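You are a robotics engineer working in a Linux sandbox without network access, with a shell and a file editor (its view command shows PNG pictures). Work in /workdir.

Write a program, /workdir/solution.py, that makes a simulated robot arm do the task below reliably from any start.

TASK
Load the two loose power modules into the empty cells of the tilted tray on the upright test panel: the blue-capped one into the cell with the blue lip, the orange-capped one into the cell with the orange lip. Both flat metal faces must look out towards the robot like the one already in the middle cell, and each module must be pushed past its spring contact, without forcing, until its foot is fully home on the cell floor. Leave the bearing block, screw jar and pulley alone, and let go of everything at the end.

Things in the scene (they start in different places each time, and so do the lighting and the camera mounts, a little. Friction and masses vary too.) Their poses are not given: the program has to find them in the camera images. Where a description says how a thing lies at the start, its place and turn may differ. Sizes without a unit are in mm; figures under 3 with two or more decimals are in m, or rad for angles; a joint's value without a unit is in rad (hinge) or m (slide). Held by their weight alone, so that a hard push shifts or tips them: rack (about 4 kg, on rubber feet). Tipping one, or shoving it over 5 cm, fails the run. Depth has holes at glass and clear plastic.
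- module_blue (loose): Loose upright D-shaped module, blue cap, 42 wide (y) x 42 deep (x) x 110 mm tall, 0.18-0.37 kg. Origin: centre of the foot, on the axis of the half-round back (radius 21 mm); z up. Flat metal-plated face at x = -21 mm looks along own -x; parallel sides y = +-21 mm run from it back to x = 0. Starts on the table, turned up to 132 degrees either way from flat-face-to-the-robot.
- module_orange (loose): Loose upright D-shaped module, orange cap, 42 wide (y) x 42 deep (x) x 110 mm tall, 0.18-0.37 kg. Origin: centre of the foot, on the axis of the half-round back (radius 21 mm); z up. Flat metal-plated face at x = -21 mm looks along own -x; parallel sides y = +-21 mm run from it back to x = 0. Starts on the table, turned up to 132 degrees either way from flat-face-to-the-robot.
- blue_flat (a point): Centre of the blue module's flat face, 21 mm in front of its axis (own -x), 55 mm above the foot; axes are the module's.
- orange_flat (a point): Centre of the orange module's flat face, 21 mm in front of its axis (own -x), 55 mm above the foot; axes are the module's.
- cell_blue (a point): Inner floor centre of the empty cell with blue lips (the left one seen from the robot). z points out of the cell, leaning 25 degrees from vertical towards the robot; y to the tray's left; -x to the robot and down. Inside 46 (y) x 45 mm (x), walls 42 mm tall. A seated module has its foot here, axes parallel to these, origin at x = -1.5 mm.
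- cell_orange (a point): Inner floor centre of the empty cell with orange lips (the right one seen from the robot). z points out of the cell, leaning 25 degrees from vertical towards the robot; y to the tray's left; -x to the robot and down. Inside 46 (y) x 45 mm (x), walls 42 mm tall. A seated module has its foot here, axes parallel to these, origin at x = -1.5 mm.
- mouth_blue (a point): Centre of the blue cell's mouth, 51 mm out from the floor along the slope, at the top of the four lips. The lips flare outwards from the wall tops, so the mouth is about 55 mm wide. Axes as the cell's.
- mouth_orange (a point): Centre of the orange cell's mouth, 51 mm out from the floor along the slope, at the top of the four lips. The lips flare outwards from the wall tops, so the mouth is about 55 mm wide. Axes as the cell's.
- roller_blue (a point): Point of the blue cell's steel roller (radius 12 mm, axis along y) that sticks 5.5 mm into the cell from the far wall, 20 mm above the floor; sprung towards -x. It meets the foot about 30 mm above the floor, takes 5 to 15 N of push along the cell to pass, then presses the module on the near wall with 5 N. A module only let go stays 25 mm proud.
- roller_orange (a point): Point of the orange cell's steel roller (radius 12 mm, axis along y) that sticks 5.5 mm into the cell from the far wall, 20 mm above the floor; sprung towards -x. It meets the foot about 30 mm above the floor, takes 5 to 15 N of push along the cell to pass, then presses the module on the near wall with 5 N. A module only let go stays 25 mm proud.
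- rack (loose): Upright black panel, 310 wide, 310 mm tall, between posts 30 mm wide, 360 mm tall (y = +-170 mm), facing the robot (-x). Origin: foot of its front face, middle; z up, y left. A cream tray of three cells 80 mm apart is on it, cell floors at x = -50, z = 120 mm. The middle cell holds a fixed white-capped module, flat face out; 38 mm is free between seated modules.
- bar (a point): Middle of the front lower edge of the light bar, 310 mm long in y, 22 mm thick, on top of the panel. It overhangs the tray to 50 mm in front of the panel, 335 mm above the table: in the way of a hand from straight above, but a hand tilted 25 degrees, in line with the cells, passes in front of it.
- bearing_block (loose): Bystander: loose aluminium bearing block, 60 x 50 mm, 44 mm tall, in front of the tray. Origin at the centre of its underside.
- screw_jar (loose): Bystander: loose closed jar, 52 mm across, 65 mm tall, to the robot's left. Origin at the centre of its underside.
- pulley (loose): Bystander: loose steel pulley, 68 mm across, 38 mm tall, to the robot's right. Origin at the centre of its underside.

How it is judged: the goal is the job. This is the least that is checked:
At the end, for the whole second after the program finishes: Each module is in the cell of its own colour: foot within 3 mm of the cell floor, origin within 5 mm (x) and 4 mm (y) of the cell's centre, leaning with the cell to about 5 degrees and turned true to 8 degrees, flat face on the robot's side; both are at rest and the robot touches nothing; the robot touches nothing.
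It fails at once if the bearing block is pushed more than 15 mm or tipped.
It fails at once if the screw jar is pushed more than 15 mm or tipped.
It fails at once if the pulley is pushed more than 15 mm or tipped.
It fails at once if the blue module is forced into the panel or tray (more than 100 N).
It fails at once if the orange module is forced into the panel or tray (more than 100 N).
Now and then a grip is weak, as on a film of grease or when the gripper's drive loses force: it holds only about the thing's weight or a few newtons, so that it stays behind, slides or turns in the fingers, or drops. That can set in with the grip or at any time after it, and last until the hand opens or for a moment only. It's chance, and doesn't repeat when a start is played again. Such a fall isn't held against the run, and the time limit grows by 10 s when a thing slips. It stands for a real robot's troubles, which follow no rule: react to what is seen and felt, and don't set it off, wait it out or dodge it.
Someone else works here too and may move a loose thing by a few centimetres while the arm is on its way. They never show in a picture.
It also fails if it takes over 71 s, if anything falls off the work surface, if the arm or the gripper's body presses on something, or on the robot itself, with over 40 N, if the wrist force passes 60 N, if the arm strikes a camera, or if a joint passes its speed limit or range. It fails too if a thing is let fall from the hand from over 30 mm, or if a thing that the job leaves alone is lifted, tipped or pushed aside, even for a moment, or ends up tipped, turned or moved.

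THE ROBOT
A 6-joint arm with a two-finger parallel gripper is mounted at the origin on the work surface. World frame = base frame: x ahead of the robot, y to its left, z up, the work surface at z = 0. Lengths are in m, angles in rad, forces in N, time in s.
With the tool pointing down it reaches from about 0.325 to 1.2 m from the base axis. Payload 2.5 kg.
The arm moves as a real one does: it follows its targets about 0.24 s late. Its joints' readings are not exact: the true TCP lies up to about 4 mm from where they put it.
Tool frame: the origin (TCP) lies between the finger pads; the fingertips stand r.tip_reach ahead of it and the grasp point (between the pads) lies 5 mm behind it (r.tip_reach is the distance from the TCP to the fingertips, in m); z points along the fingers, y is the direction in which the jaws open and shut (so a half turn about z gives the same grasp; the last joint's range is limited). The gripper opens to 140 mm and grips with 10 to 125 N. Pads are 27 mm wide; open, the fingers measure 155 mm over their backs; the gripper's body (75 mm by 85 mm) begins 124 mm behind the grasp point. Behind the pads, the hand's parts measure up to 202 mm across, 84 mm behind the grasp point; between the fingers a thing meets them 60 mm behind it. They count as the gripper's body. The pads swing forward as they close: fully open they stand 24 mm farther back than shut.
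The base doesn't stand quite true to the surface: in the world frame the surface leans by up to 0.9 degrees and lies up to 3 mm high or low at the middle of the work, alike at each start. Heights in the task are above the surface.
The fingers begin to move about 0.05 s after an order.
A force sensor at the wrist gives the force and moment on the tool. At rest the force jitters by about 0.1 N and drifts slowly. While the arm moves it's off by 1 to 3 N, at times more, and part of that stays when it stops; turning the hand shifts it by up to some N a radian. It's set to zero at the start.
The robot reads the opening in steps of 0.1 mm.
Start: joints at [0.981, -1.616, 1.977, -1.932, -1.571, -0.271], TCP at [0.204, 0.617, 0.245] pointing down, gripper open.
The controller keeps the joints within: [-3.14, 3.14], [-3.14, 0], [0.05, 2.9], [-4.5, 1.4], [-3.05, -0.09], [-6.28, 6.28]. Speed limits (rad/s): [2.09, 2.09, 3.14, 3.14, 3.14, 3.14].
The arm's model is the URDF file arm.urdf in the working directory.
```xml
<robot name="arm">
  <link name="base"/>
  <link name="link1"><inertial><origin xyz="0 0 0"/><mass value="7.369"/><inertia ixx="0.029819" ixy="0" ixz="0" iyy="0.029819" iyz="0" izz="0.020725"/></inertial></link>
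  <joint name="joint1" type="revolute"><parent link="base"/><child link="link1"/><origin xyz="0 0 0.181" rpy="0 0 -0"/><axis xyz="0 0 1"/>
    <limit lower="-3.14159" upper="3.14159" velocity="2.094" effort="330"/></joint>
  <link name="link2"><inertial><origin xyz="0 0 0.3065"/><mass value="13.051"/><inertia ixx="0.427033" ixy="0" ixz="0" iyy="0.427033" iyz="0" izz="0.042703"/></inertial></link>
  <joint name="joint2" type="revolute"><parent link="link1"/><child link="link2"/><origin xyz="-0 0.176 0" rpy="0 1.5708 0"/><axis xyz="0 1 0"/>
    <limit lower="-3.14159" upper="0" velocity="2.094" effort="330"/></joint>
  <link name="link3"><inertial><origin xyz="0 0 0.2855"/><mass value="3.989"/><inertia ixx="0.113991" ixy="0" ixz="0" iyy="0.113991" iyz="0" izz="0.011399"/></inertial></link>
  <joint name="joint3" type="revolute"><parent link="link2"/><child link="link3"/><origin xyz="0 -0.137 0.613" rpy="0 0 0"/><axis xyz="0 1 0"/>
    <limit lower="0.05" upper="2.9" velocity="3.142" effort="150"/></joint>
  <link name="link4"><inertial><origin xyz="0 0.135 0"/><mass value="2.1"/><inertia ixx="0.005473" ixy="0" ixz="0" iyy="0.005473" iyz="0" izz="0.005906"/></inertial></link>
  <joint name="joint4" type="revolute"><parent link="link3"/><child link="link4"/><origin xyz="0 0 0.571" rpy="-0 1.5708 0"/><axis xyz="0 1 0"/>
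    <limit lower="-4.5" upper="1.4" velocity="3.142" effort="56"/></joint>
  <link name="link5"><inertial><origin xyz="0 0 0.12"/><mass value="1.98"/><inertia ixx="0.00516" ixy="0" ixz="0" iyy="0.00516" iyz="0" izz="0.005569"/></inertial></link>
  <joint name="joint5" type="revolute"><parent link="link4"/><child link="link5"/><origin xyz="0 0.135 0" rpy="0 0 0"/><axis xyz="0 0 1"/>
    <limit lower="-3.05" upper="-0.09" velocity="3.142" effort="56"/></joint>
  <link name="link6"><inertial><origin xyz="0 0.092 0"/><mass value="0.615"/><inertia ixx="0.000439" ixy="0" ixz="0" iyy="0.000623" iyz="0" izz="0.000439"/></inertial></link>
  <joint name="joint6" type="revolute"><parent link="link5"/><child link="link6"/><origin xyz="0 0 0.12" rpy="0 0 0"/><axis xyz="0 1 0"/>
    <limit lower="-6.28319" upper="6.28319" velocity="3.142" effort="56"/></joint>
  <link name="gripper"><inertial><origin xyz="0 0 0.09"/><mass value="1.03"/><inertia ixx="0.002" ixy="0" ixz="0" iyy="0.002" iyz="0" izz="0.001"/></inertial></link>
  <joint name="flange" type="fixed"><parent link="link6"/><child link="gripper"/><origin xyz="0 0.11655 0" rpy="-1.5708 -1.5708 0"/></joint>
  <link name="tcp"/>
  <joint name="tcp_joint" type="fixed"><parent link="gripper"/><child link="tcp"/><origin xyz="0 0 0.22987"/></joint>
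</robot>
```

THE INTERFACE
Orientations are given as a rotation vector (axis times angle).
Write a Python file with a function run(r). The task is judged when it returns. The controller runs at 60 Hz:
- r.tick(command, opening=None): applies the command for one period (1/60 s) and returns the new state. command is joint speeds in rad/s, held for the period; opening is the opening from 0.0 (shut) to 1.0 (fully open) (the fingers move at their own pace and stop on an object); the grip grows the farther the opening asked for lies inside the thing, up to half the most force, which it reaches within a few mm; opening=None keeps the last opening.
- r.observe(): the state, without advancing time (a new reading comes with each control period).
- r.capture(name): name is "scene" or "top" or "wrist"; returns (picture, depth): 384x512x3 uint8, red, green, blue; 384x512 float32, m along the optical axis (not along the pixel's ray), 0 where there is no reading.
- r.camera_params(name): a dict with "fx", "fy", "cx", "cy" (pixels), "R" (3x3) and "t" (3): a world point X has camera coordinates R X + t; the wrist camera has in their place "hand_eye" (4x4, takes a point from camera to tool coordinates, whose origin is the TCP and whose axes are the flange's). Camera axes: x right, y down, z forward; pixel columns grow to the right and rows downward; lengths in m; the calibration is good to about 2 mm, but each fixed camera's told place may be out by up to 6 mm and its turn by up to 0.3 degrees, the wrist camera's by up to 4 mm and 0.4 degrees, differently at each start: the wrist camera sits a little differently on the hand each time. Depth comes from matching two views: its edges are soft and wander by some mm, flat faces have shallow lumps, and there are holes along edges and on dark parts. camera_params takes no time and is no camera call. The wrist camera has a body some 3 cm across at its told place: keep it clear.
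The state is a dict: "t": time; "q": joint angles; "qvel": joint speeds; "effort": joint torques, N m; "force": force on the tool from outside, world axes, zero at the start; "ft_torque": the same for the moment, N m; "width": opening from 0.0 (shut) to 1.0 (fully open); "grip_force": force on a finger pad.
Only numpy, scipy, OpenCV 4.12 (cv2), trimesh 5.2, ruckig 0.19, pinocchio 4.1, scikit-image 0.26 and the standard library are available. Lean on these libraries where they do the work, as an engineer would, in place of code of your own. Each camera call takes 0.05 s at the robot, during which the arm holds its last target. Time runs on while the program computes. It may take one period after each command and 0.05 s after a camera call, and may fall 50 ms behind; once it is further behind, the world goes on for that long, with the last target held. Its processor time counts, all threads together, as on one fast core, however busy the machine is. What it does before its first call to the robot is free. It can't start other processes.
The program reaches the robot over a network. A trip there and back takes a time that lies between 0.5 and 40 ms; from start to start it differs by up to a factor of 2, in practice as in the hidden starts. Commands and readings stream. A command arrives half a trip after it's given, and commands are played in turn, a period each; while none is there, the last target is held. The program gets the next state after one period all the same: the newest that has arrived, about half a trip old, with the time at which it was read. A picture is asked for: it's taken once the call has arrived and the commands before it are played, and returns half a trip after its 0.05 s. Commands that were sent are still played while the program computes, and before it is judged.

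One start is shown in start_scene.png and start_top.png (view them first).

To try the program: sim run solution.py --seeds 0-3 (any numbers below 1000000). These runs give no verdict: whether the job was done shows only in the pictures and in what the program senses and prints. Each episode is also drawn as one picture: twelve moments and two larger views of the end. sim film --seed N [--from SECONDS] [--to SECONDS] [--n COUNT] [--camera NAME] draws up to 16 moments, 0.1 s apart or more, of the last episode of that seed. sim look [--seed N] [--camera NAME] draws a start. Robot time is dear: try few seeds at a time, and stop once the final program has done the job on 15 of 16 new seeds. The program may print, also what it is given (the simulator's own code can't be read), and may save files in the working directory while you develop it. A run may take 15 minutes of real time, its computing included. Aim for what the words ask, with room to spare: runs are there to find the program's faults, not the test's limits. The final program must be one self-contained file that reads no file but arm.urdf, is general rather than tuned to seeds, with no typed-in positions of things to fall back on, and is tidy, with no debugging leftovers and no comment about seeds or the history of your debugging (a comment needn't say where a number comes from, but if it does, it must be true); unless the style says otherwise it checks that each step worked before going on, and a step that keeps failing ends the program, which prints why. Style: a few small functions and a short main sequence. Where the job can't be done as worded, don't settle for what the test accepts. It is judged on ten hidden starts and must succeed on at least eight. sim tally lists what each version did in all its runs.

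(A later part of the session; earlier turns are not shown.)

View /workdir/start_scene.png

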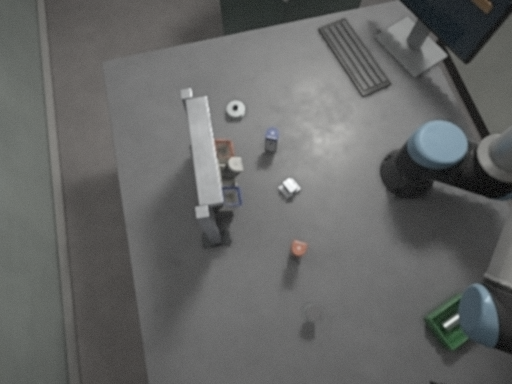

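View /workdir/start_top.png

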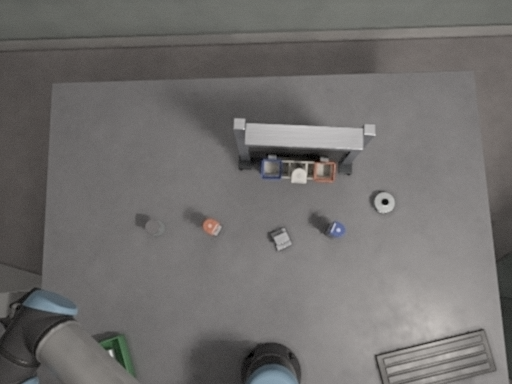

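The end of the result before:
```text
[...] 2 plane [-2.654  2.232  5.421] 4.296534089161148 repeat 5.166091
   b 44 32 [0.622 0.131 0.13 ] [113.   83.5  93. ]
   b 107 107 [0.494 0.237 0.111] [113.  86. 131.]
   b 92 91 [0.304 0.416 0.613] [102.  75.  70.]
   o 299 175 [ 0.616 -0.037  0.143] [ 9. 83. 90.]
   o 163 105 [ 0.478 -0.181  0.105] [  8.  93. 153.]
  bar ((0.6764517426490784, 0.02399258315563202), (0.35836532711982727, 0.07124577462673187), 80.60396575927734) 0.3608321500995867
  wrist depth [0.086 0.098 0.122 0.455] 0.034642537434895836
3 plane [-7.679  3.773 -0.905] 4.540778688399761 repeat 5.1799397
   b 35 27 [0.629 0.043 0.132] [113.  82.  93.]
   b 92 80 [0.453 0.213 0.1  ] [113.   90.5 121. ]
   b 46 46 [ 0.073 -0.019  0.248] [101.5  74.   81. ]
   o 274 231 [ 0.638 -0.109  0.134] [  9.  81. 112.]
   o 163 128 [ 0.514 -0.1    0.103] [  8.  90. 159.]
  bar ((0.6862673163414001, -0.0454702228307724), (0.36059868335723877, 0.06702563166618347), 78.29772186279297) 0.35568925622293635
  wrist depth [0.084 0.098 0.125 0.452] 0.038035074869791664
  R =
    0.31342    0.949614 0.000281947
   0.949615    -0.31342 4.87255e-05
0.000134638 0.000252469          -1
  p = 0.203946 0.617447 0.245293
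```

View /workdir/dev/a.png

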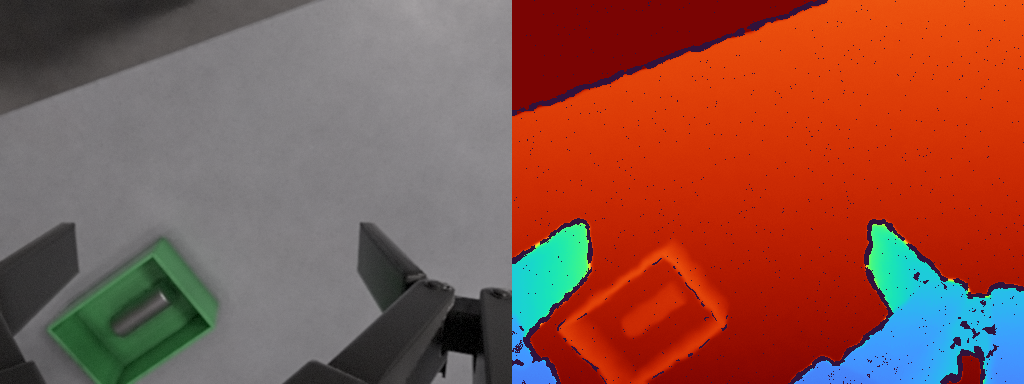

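```bash
cd /workdir; cat > dev/grab2.py <<'E'
import numpy as np, pickle, os, cv2, pinocchio as pin
from scipy.spatial.transform import Rotation as Rot
M=pin.buildModelFromUrdf('arm.urdf');D=M.createData();F=M.getFrameId('tcp')
def fk(q):
    pin.framesForwardKinematics(M,D,q);return D.oMf[F].homogeneous.copy()
def ik(T,q):
    q=q.copy()
    for _ in range(100):
        C=fk(q);e=np.r_[T[:3,3]-C[:3,3],pin.log3(T[:3,:3]@C[:3,:3].T)]
        if np.linalg.norm(e)<1e-6:break
        d=np.linalg.solve(pin.computeFrameJacobian(M,D,q,F,pin.LOCAL_WORLD_ALIGNED),e)
        q+=d*min(1,.3/abs(d).max())
    return q
def pose(p,yaw,tilt=0):
    T=np.eye(4);T[:3,:3]=Rot.from_euler('ZYX',[yaw,-tilt,np.pi]).as_matrix();T[:3,3]=p;return T
def run(r):
    log=[];shots=[]
    qt=r.observe()['q'].copy()
    def tick(v,o=None):
        nonlocal qt
        s=r.tick(v,o);qt=qt+v/60;log.append((qt.copy(),s));return s
    def go(T,dur,o=None):
        q0=qt.copy();q1=ik(T,q0);n=int(dur*60)
        for i in range(1,n+1):
            u=i/n;u=u**3*(10-15*u+6*u*u);tick((q0+(q1-q0)*u-qt)*60,o)
        for i in range(45):tick(np.zeros(6))
    def shot(nm):
        s=r.observe();shots.append((nm,r.capture('wrist'),r.camera_params('wrist'),fk(s['q']),s))
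    im,dp=r.capture('top');p=r.camera_params('top');top=(im,dp,p)
    shot('start')
    v,u=np.mgrid[:384,:512]
    W=(np.stack([(u-p['cx'])/p['fx']*dp,(v-p['cy'])/p['fy']*dp,dp],-1)-p['t'])@p['R']
    m=(W[...,2]>.34)&(W[...,2]<.38)&(W[...,0]>.5)&(dp>0)&(abs(W[...,1])<.4)
    B=W[m][:,:2];c=B.mean(0);ax=np.linalg.eigh(np.cov(B.T))[1][:,0];ax*=np.sign(ax[0]);yaw=np.arctan2(ax[1],ax[0])
    o=np.r_[c+.012*ax,0];Rr=Rot.from_euler('z',yaw).as_matrix()
    hsv=cv2.cvtColor(im,cv2.COLOR_RGB2HSV)
    mods=[]
    for mask in [(abs(hsv[...,0].astype(int)-113)<8)&(hsv[...,1]>70),((hsv[...,0]<18)|(hsv[...,0]>175))&(hsv[...,1]>70)]:
        L=(W-o)@Rr
        mm=mask&(dp>0)&(L[...,0]<-.125)&(W[...,0]>.3)&(abs(W[...,2]-.1)<.03)
        mods.append(np.median(W[mm],0))
    print(o,yaw,mods)
    go(pose([.4,.2,.3],yaw),2.2,.5)
    shot('half')
    for k,mo in enumerate(mods):
        go(pose([mo[0]-.04,mo[1],.25],yaw),1.5);shot('modfar')
        go(pose([mo[0]-.03,mo[1],.16],yaw),1);shot('modnear')
        go(pose([mo[0]-.04,mo[1],.25],yaw),.8)
    t=np.radians(25);Rc=Rr@Rot.from_euler('y',-t).as_matrix()
    for y,x,z in [(-.08,-.04,.2),(0,-.04,.2),(.08,-.04,.2),(.08,-.01,.17)]:
        go(pose(o+Rr@[-.05,y,.12]+Rc@[x,0,z],yaw,t),1.2,.3);shot('cell')
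    pickle.dump((top,shots,log,o,yaw),open(f'data/h{len(os.listdir("data"))}.pkl','wb'))
E
sim run dev/grab2.py --seeds 0-1; ls data pics
cat > dev/v3.py <<'E'
import pickle,numpy as np,cv2,sys
top,shots,log,o,yaw=pickle.load(open(sys.argv[1],'rb'))
ims=[s[1][0][...,::-1] for s in shots[1:]]
cv2.imwrite(sys.argv[2],np.vstack([np.hstack(ims[i:i+3]) for i in (0,3,6)]))
E
python3 dev/v3.py data/h4.pkl dev/a.png;python3 dev/v3.py data/h5.pkl dev/b.png
```

View /workdir/dev/a.png

View /workdir/dev/b.png

```text
seed 0: ran (23.99 s)
  peaks (forces smoothed over 0.04 s; joint_speed as a share of its limit): {'wrist_N': 1.15, 'joint_speed': 0.37}
  printed:
    [ 0.69226533 -0.04556096  0.        ] -0.19902804893162018 [array([0.45323548, 0.21110093, 0.10507955]), array([ 0.51388397, -0.0967237 ,  0.10595208])]
seed 1: ran (23.95 s, 0.05 s of it while the program computed)
  peaks (forces smoothed over 0.04 s; joint_speed as a share of its limit): {'wrist_N': 1.26, 'joint_speed': 0.4}
  printed:
    [0.61716714 0.06899299 0.        ] 0.17386884939333516 [array([0.45108726, 0.1126308 , 0.10209904]), array([ 0.45178271, -0.22302593,  0.10149597])]
seed 0 drawn, picture: /workdir/pics/film_6_0.png
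seed 1 drawn, picture: /workdir/pics/film_6_1.png
2 run
data:
g0.pkl
g1.pkl
g2.pkl
g3.pkl
h4.pkl
h5.pkl

pics:
film_6_0.png
film_6_1.png
```

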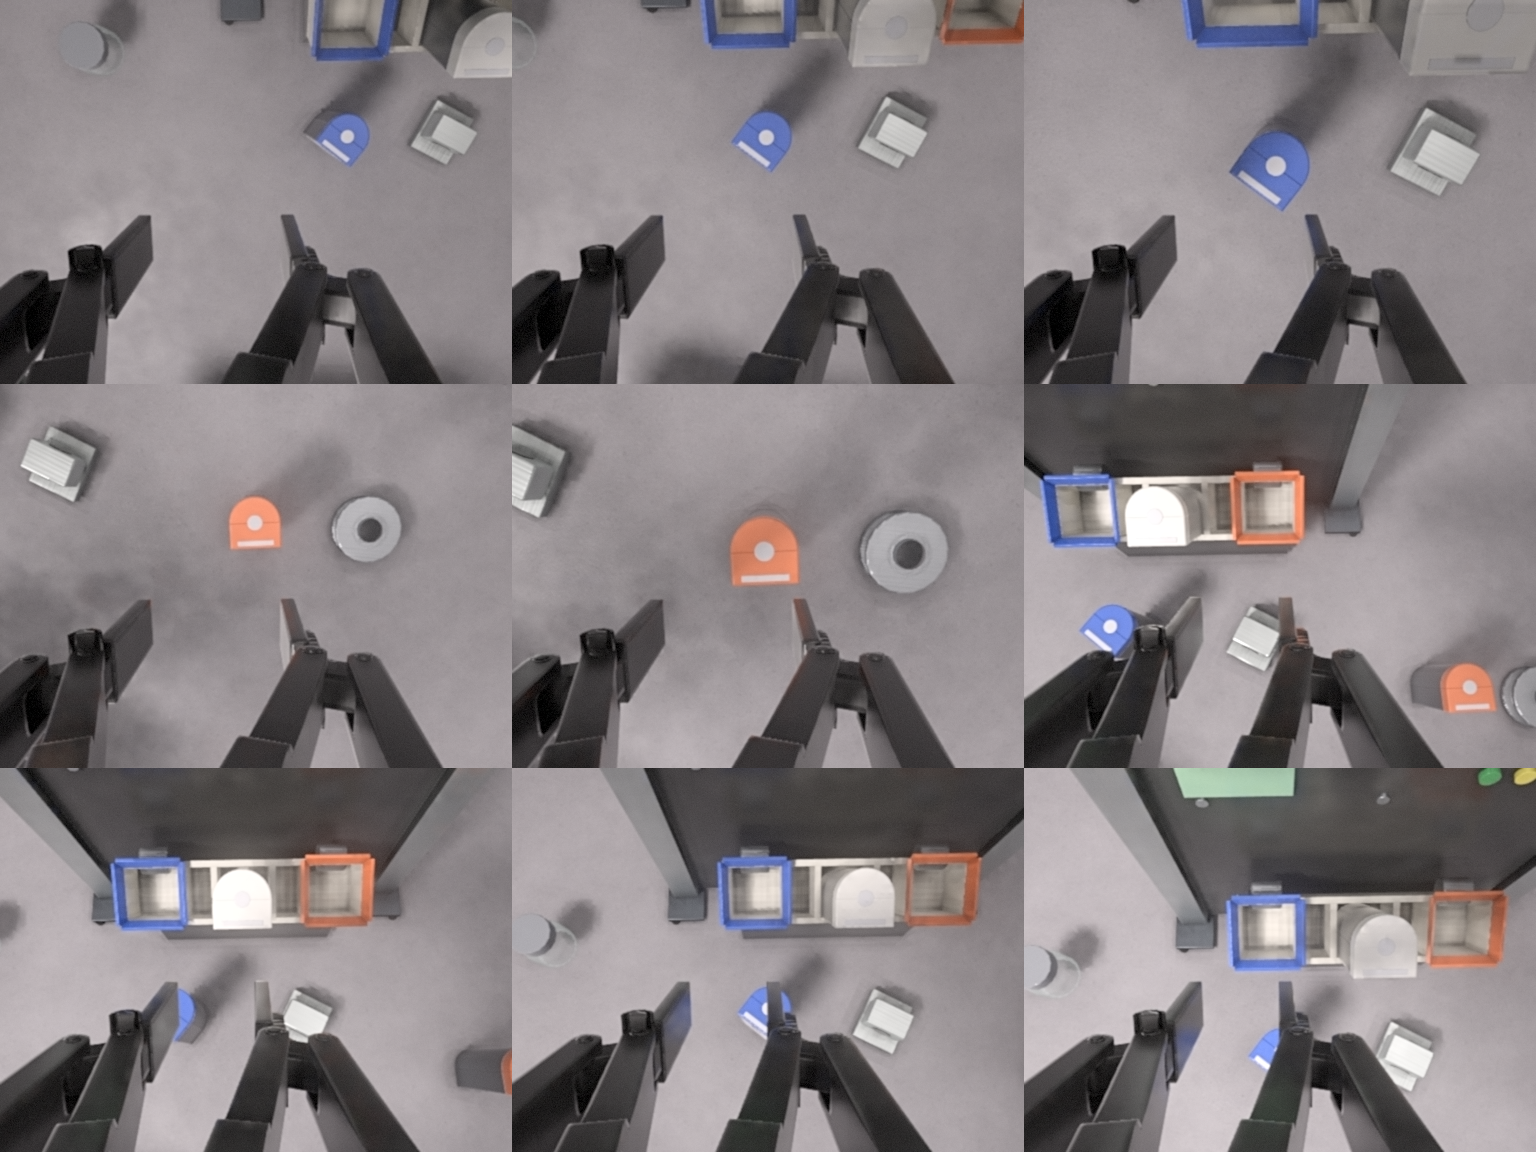

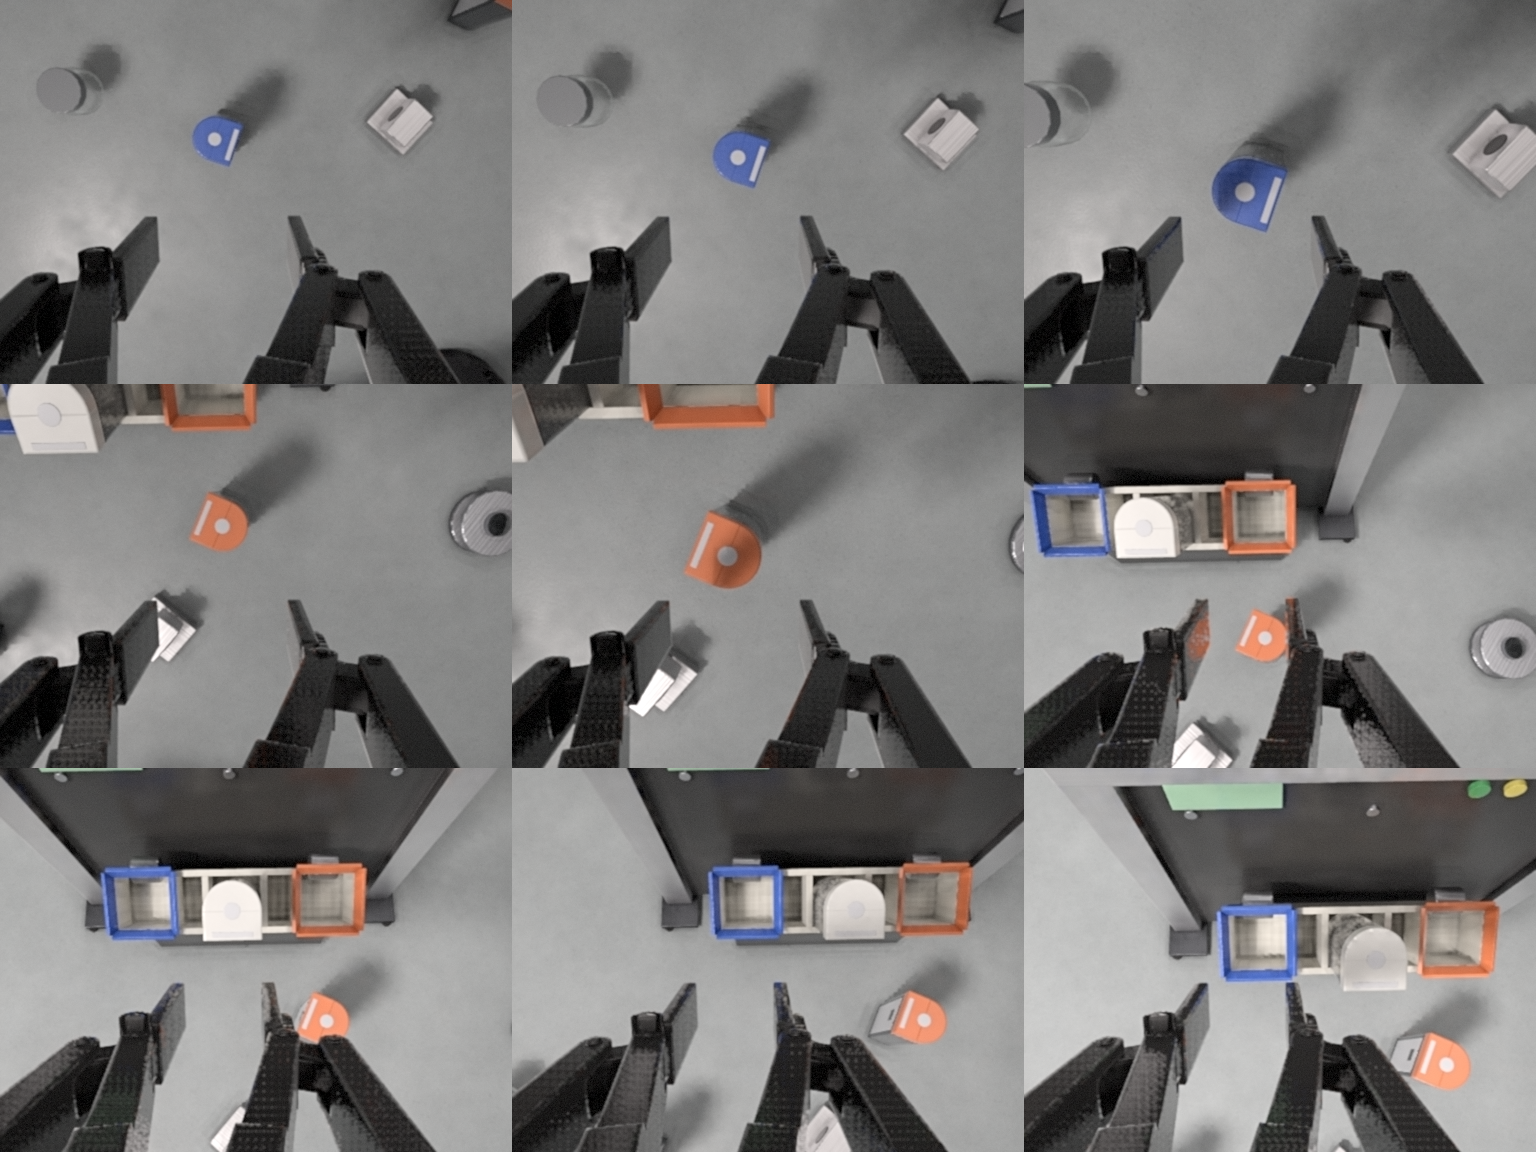

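```bash
cd /workdir; cat > dev/v4.py <<'E'
import pickle,numpy as np,cv2,sys
from scipy.optimize import least_squares
from scipy.spatial.transform import Rotation as Rot
from scipy.signal import lfilter
np.set_printoptions(precision=2,suppress=True,linewidth=150)
v,u=np.mgrid[:384,:512]
for f in ['data/h4.pkl','data/h5.pkl']:
    top,shots,log,o,yaw=pickle.load(open(f,'rb'))
    qt=np.array([l[0] for l in log]);q=np.array([l[1]['q'] for l in log]);t=np.array([l[1]['t'] for l in log]);Fo=np.array([l[1]['force'] for l in log])
    n=170
    def model(x,j):
        y=np.interp(np.arange(n)-x[0]*60,np.arange(n),qt[:n,j])-qt[0,j]
        for tau in x[1:]:
            a=np.exp(-1/60/max(tau,1e-4));y=lfilter([1-a],[1,-a],y)
        return y+qt[0,j]
    for j in [0,1,2,3,5]:
        s=least_squares(lambda x:model(x,j)-q[:n,j],[.1,.08,.03]);print(j,s.x*1000,np.std(s.fun)*1000)
    print('err after',[(np.abs(qt-q)[131+k].max()*1000).round(2) for k in range(0,46,5)])
    print('F',Fo[::60].T)
    for nm,(im,dp),p,T,s in shots:
        P=np.stack([(u-p['cx'])/p['fx']*dp,(v-p['cy'])/p['fy']*dp,dp],-1)
        H=p['hand_eye'];Pt=P@H[:3,:3].T+H[:3,3];W=Pt@T[:3,:3].T+T[:3,3]
        hsv=cv2.cvtColor(im,cv2.COLOR_RGB2HSV)
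        print(nm,s['width'],(s['q']-qt[np.argmin(abs(t-s['t']))])*1000)
        if nm in('start','half'):
            w=s['width']*.07
            for sg in (1,-1):
                m=(dp>0)&(abs(Pt[...,1]-sg*w)<.008)&(abs(Pt[...,0])<.008)&(Pt[...,2]>-.05)&(Pt[...,2]<-.02)
                print('  pad',m.sum(),np.percentile(Pt[m][:,1],[10,50,90])*1000)
        m=(dp>0)&(abs(W[...,2])<.012)
        A=np.c_[W[m][:,:2]-[.5,0],np.ones(m.sum())];c=np.linalg.lstsq(A,W[m][:,2],rcond=None)[0];print('  plane',c*1000,np.std(A@c-W[m][:,2])*1000)
        for c,mask in [('b',(abs(hsv[...,0].astype(int)-113)<8)&(hsv[...,1]>70)),('o',((hsv[...,0]<18)|(hsv[...,0]>175))&(hsv[...,1]>70))]:
            n_,l,st,_=cv2.connectedComponentsWithStats(mask.astype(np.uint8))
            for i in range(1,n_):
                mm=(l==i)&(dp>0)
                if mm.sum()>300: print('  ',c,st[i,4],mm.sum(),np.mean(W[mm],0)*1000,np.percentile(W[mm][:,2],[10,50,90])*1000,np.percentile(hsv[mm],[10,50,90],axis=0).T.ravel())
top,shots,log,o,yaw=pickle.load(open('data/h4.pkl','rb'))
im,dp=shots[-1][1]
s=np.s_[100:230,180:500]
a=cv2.resize(im[s][...,::-1],None,fx=5,fy=5,interpolation=cv2.INTER_CUBIC)
c=cv2.applyColorMap(np.clip((dp[s]-.26)*1700,0,255).astype(np.uint8),cv2.COLORMAP_TURBO);c[dp[s]==0]=0
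cv2.imwrite('dev/a.png',np.vstack([a,cv2.resize(c,None,fx=5,fy=5,interpolation=0)]))
E
python3 dev/v4.py
```

View /workdir/dev/a.png

View /workdir/pics/film_6_1.png

```text
0 [108.57 149.31  -2.13] 0.23921024707044575
1 [108.84 149.1   -2.85] 0.11312543369109718
2 [ 53.48 106.14 106.13] 0.024380043110676743
3 [ 56.3  124.03  85.15] 0.017740059202648397
5 [ 60.33 131.03  74.08] 0.007144000976207737
err after [np.float64(21.38), np.float64(12.05), np.float64(6.58), np.float64(3.53), np.float64(1.86), np.float64(0.97), np.float64(0.5), np.float64(0.26), np.float64(0.15), np.float64(0.06)]
F [[ 0.06 -1.34 -0.18 -0.33 -0.27 -0.31 -0.13 -0.29 -0.51 -0.95 -0.41 -0.16 -0.37 -0.76 -0.5  -0.54 -0.79 -0.17 -0.4  -0.77 -0.37 -0.38]
 [-0.05  0.84  0.7   0.39 -0.34  0.2   0.06 -0.17 -0.06  0.79 -1.33  0.27 -0.31 -0.6   0.29 -0.16  0.08  0.58 -0.4   0.1  -0.31  0.36]
 [-0.03 -1.21 -0.14  0.06  0.08  0.33 -0.38  0.06  0.11  0.04  0.34  0.23  0.37 -0.75 -0.3   0.46 -0.18 -0.66 -0.16 -0.03 -0.32  0.27]]
start 1.0003499999999999 [ 0.    0.   -0.   -0.    0.01 -0.  ]
  pad 643 [66.52 66.95 67.58]
  pad 1175 [-74.4  -73.62 -73.02]
  plane [-7.51  2.55  3.08] 1.2137354689225133
half 0.4997 [ 0.06  0.03 -0.03 -0.02 -0.01 -0.02]
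  pad 152 [31.33 31.76 42.14]
  pad 684 [-39.   -38.48 -38.11]
  plane [-4.45  3.42  3.37] 1.2295960614251624
   b 1804 1642 [537.61 122.11 159.08] [152.39 157.61 170.53] [113. 114. 116.  81. 121. 136. 111. 130. 142.]
   b 1419 1371 [459.15 102.81 109.14] [ 97.51 113.42 114.78] [114. 114. 115.  88. 112. 117. 160. 183. 189.]
modfar 0.4997 [ 0.05 -0.   -0.02  0.01 -0.01  0.04]
  plane [-4.39  2.68  3.61] 1.1088511108502144
   b 2085 1933 [530.82 127.54 156.92] [151.16 157.11 165.46] [114.  114.  115.   92.2 123.  134.  114.  136.  160. ]
   b 1834 1696 [458.24 103.19 110.68] [104.82 113.76 114.93] [113. 114. 115.  95. 119. 124. 168. 184. 189.]
   o 1755 1648 [558.87 -30.96 153.65] [148.81 155.8  160.34] [  7.   8.   8.  89. 141. 165. 115. 130. 149.]
modnear 0.4997 [ 0.   -0.06 -0.07  0.12  0.01 -0.  ]
  plane [-4.68  2.63  3.64] 1.0103942125938519
   b 3557 3376 [527.26 127.43 156.29] [152.59 157.2  162.52] [113. 114. 115. 106. 129. 139. 120. 141. 166.]
   b 3221 3108 [458.54 102.56 112.47] [109.82 113.94 114.94] [113. 114. 114. 102. 122. 128. 138. 172. 194.]
modfar 0.4997 [ 0.15 -0.02  0.03  0.01 -0.01  0.15]
  plane [-5.57  0.48  3.39] 1.0873982537063338
   o 2166 1914 [ 456.96 -233.17  107.93] [ 99.6  113.19 114.34] [  7.   8.   8.  92. 129. 132. 220. 244. 250.]
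modnear 0.4997 [-0.01 -0.04 -0.05  0.12 -0.   -0.01]
  plane [-5.72  0.49  3.46] 1.028982223794294
   o 3667 3420 [ 456.73 -233.61  110.52] [104.33 113.43 114.46] [  7.   8.   8.  98. 134. 137. 191. 209. 229.]
cell 0.30019999999999997 [-0.03  0.1  -0.08  0.05 -0.13 -0.06]
  plane [-5.22 -2.7   3.56] 1.486569996558987
   b 2399 2212 [549.34 139.58 161.15] [146.62 163.45 177.42] [113.  113.  115.   85.1 127.  164.  141.  179.  214. ]
   b 1536 1418 [455.99  99.54 112.94] [108.11 113.25 114.64] [113. 113. 114.  94. 121. 127. 182. 229. 236.]
   o 3430 2921 [587.56 -24.35 152.02] [111.38 159.54 176.99] [  7.   8.   9.  84. 128. 148. 102. 208. 246.]
   o 1986 1805 [ 458.13 -232.28  109.43] [103.4  113.93 115.38] [  7.   8.   8.  90. 131. 135. 189. 227. 237.]
cell 0.30019999999999997 [-0.08  0.01 -0.01  0.02  0.01 -0.09]
  plane [-3.72 -2.06  3.88] 1.4624610015561477
   b 2544 2186 [548.81 134.55 162.49] [150.31 163.89 178.04] [113. 114. 115.  85. 117. 140. 148. 189. 221.]
   b 598 494 [455.87  87.12 117.83] [104.78 113.37 135.41] [113.  113.  115.   86.  115.5 126.  171.  227.  238. ]
   o 3014 2553 [587.3  -30.86 158.22] [137.16 162.69 178.24] [  7.   8.   8.  85. 123. 148. 152. 190. 230.]
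   o 355 353 [ 453.99 -215.03  107.36] [103.01 108.64 113.25] [  6.    7.    7.   82.  124.  136.  143.  162.  173.8]
cell 0.30019999999999997 [-0.1   0.   -0.01  0.03  0.06 -0.11]
  plane [-4.01 -1.52  4.16] 1.384593225317666
   b 2498 2242 [552.06 130.89 162.11] [146.24 163.64 178.69] [113. 114. 115.  83. 114. 129. 146. 182. 207.]
   b 582 500 [456.78 114.09 128.18] [105.53 114.1  157.39] [113. 113. 114.  84. 122. 129. 197. 222. 233.]
   o 2776 2452 [585.93 -33.28 161.67] [147.64 164.21 178.21] [  7.   8.   8.  82. 126. 152. 140. 161. 182.]
cell 0.30019999999999997 [-0.01 -0.05  0.01  0.06  0.01 -0.03]
  plane [-4.06 -1.3   4.15] 1.4206805499406325
   b 2626 2311 [551.06 130.37 163.72] [152.23 165.2  178.68] [113. 114. 115.  86. 113. 132. 160. 196. 226.]
   b 614 466 [460.23 115.14 142.06] [102.29 114.26 293.86] [113.  113.  114.   86.5 120.  125.  173.5 248.  255. ]
   o 3002 2739 [582.96 -34.62 161.03] [146.49 162.67 178.26] [  7.   8.   8.  84. 126. 147. 140. 174. 205.]
0 [ 71.5  129.62  72.61] 0.015827906055103175
1 [ 71.22 128.63  73.95] 0.007354075998729356
2 [ 62.93 117.3   93.99] 0.025904486838193005
3 [ 65.62 126.63  81.64] 0.01655423103855428
5 [ 65.87 126.84  80.94] 0.010132100723455708
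err after [np.float64(22.59), np.float64(12.79), np.float64(7.0), np.float64(3.76), np.float64(1.99), np.float64(1.05), np.float64(0.55), np.float64(0.29), np.float64(0.15), np.float64(0.07)]
F [[-0.03  0.57  0.03  0.64  0.62  0.26 -0.29  0.45  0.09 -0.1   0.14  0.66  0.07  0.28  0.36 -0.05  0.24  0.65  0.3   0.41  0.29  0.54]
 [ 0.13  0.89 -0.53 -0.48 -1.   -0.4  -0.95 -0.62 -0.44  0.59 -1.39 -0.48 -0.24  0.09 -0.64 -0.83 -0.51  0.17 -0.75 -0.53 -0.67 -0.16]
 [-0.08 -0.11 -0.43 -0.15  0.22 -0.09 -0.33  0.1   0.28  0.12 -0.36  0.28 -0.12 -1.03 -0.14  0.06  0.27 -0.11  0.16 -0.18  0.09  0.14]]
start 1.0003499999999999 [ 0.02  0.01 -0.02  0.   -0.01  0.01]
  pad 662 [70.01 70.52 71.03]
  pad 1078 [-70.11 -69.32 -68.64]
  plane [-9.87  4.66  2.91] 1.1246514610029392
half 0.4997 [ 0.07  0.03 -0.03 -0.03 -0.   -0.03]
  pad 180 [34.99 35.24 35.42]
  pad 705 [-35.31 -34.74 -34.18]
  plane [-3.29  7.99  4.69] 1.0636788939469206
   b 1398 1332 [442.37 211.2  113.3 ] [106.13 115.92 117.24] [113. 113. 114.  93. 122. 130. 148. 165. 170.]
modfar 0.4997 [-0.   -0.01 -0.03  0.04 -0.01  0.01]
  plane [-3.21  8.09  4.48] 1.000233963576758
   b 1817 1737 [442.69 210.68 112.78] [108.   115.79 116.99] [113.  113.  114.   97.6 124.  133.  149.  167.  172. ]
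modnear 0.4997 [ 0.01 -0.04 -0.09  0.12  0.    0.01]
  plane [-3.44  8.08  4.23] 0.8891051356891486
   b 3140 3046 [442.33 209.96 114.76] [113.71 115.61 116.62] [113. 113. 114. 101. 125. 143. 102. 129. 170.]
modfar 0.4997 [ 0.14 -0.   -0.    0.    0.    0.17]
  plane [-3.05  5.51  6.07] 1.062585181839183
   o 2510 2314 [ 596.78 -105.32  152.19] [136.57 157.03 163.71] [  8.   8.   9.  98. 151. 170. 116. 158. 191.]
   o 2101 1935 [516.41 -95.79 110.39] [ 97.53 114.83 116.08] [  8.   8.   9.  97. 144. 148. 173. 198. 203.]
modnear 0.4997 [-0.   -0.04 -0.07  0.12  0.    0.01]
  plane [-3.38  5.76  5.84] 0.9641858293190476
   o 3918 3590 [ 592.39 -106.9   156.07] [152.55 157.41 162.19] [  8.   8.   9. 111. 160. 173. 126. 169. 204.]
   o 3636 3354 [516.13 -96.45 112.33] [107.52 114.72 115.76] [  8.   8.   9. 108. 148. 160. 125. 161. 203.]
cell 0.30019999999999997 [ 0.05  0.09 -0.08  0.14 -0.07  0.03]
  plane [-4.5   1.72  5.57] 1.2631845924633718
   b 2459 2256 [647.23  52.17 164.45] [152.71 166.88 179.67] [112. 113. 114.  89. 130. 175. 116. 154. 192.]
   o 3350 2815 [ 622.86 -111.29  150.27] [102.38 159.05 177.58] [  8.   8.   9.  89. 138. 162.  92. 183. 231.]
   o 1899 1689 [512.29 -98.73 145.4 ] [106.42 114.74 308.9 ] [  7.    8.    9.   82.  134.  143.  114.8 236.  244. ]
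   o 623 599 [506.25 -67.79 296.6 ] [272.52 300.86 317.19] [  7.   7.   8.  78. 103. 132. 131. 150. 163.]
cell 0.30019999999999997 [-0.09 -0.01 -0.    0.02  0.04 -0.06]
  plane [-3.94  2.16  5.42] 1.2151894336212001
   b 2661 2371 [646.47  48.33 163.19] [148.48 165.72 179.43] [112. 113. 114.  93. 125. 149. 126. 173. 203.]
   o 3104 2635 [ 618.77 -116.41  156.86] [136.66 161.2  178.53] [  8.   8.   9.  86. 135. 159. 126. 180. 218.]
   o 1579 1306 [518.67 -95.58 115.73] [100.83 114.7  117.97] [  8.   8.   9.  82. 131. 139. 209. 246. 253.]
cell 0.30019999999999997 [-0.08 -0.02 -0.    0.01  0.03 -0.06]
  plane [-3.54  2.58  5.37] 1.201897918290011
   b 2701 2294 [647.47  44.47 161.71] [146.42 165.05 179.49] [112. 113. 114.  90. 128. 151. 120. 172. 200.]
   o 2827 2547 [ 617.23 -118.67  160.62] [145.81 162.12 178.44] [  8.   8.   9.  87. 138. 164. 132. 167. 185.]
   o 1839 1737 [517.5  -95.09 109.3 ] [101.77 114.22 115.72] [  7.    8.    8.   89.  128.  135.  195.6 237.  245. ]
cell 0.30019999999999997 [ 0.01 -0.03 -0.01  0.03  0.01  0.02]
  plane [-3.4   2.33  5.37] 1.2236587403411328
   b 2814 2487 [643.82  43.79 163.5 ] [151.91 163.43 179.4 ] [112. 113. 114.  89. 127. 150. 138. 194. 219.]
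   o 2991 2683 [ 614.9  -118.41  163.24] [150.77 164.66 178.72] [  8.   9.   9.  86. 136. 161. 147. 185. 236.]
   o 2067 1943 [517.42 -95.37 109.15] [ 99.77 114.05 115.59] [  8.    9.    9.   87.  120.  125.  214.2 252.  255. ]
```

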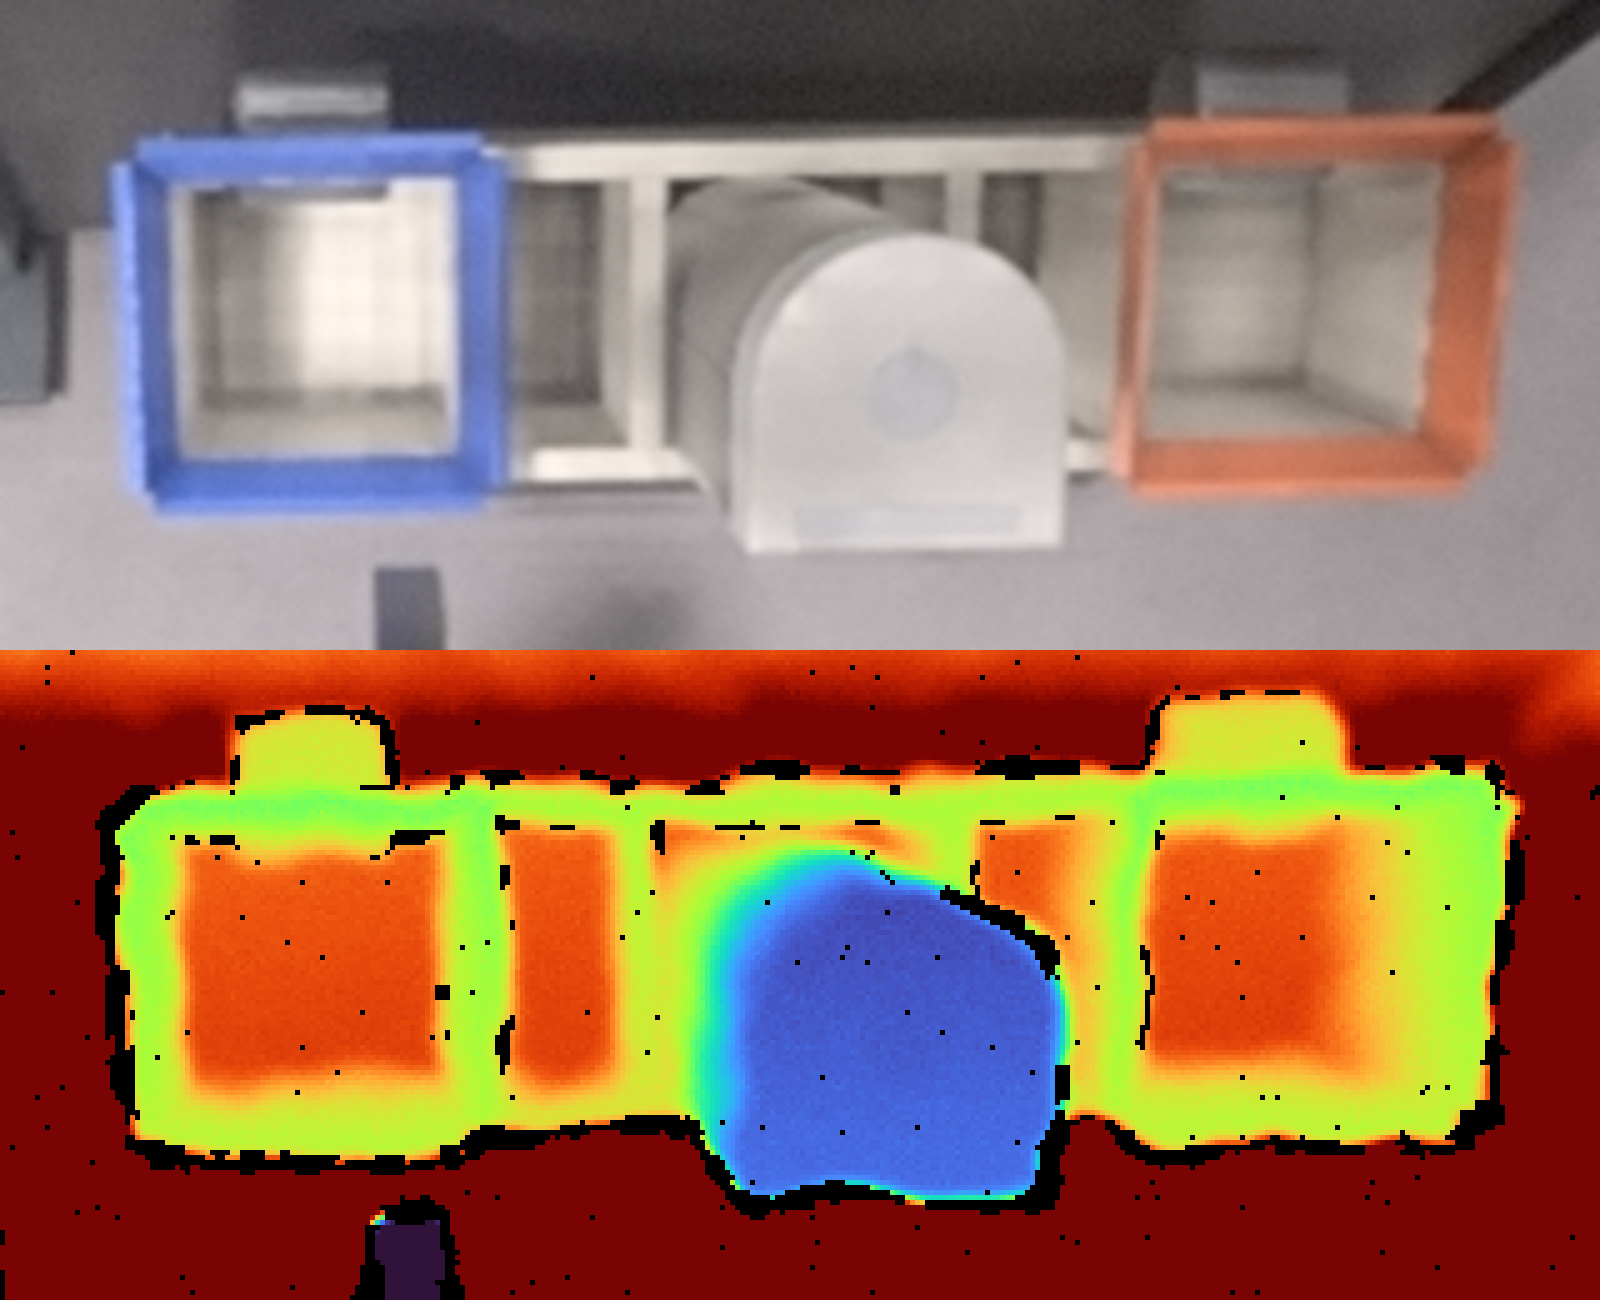

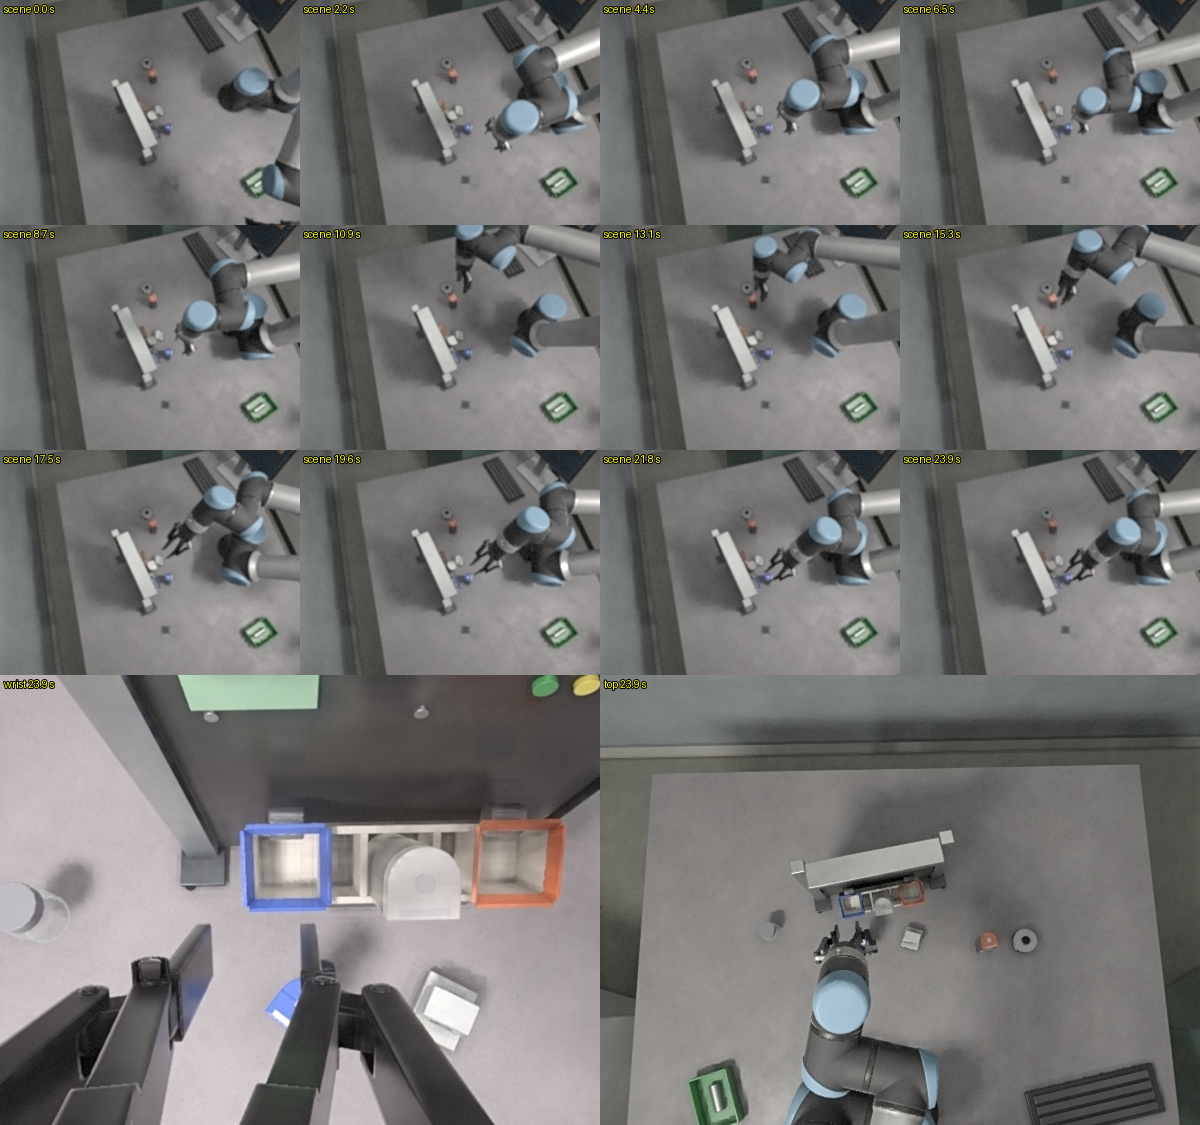

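```bash
cd /workdir; for s in $(seq 10 29); do sim look --seed $s --camera top; done 2>&1 | tail -2; ls pics | head -30; python3 - <<'E'
import cv2,glob,numpy as np
fs=sorted(f for f in glob.glob('pics/*') if 'look' in f)
ims=[cv2.imread(f) for f in fs];print(ims[0].shape)
ims=[cv2.resize(cv2.resize(i,(512,384))[90:290,110:430],None,fx=1.3,fy=1.3,interpolation=cv2.INTER_CUBIC) for i in ims]
cv2.imwrite('dev/a.png',np.vstack([np.hstack(ims[i:i+4]) for i in range(0,20,4)]))
E
```

View /workdir/dev/a.png

```text
picture: /workdir/pics/look_19.png
picture: /workdir/pics/look_20.png
film_6_0.png
film_6_1.png
look_1.png
look_10.png
look_11.png
look_12.png
look_13.png
look_14.png
look_15.png
look_16.png
look_17.png
look_18.png
look_19.png
look_2.png
look_20.png
look_3.png
look_4.png
look_5.png
look_6.png
look_7.png
look_8.png
look_9.png
(384, 512, 3)
```

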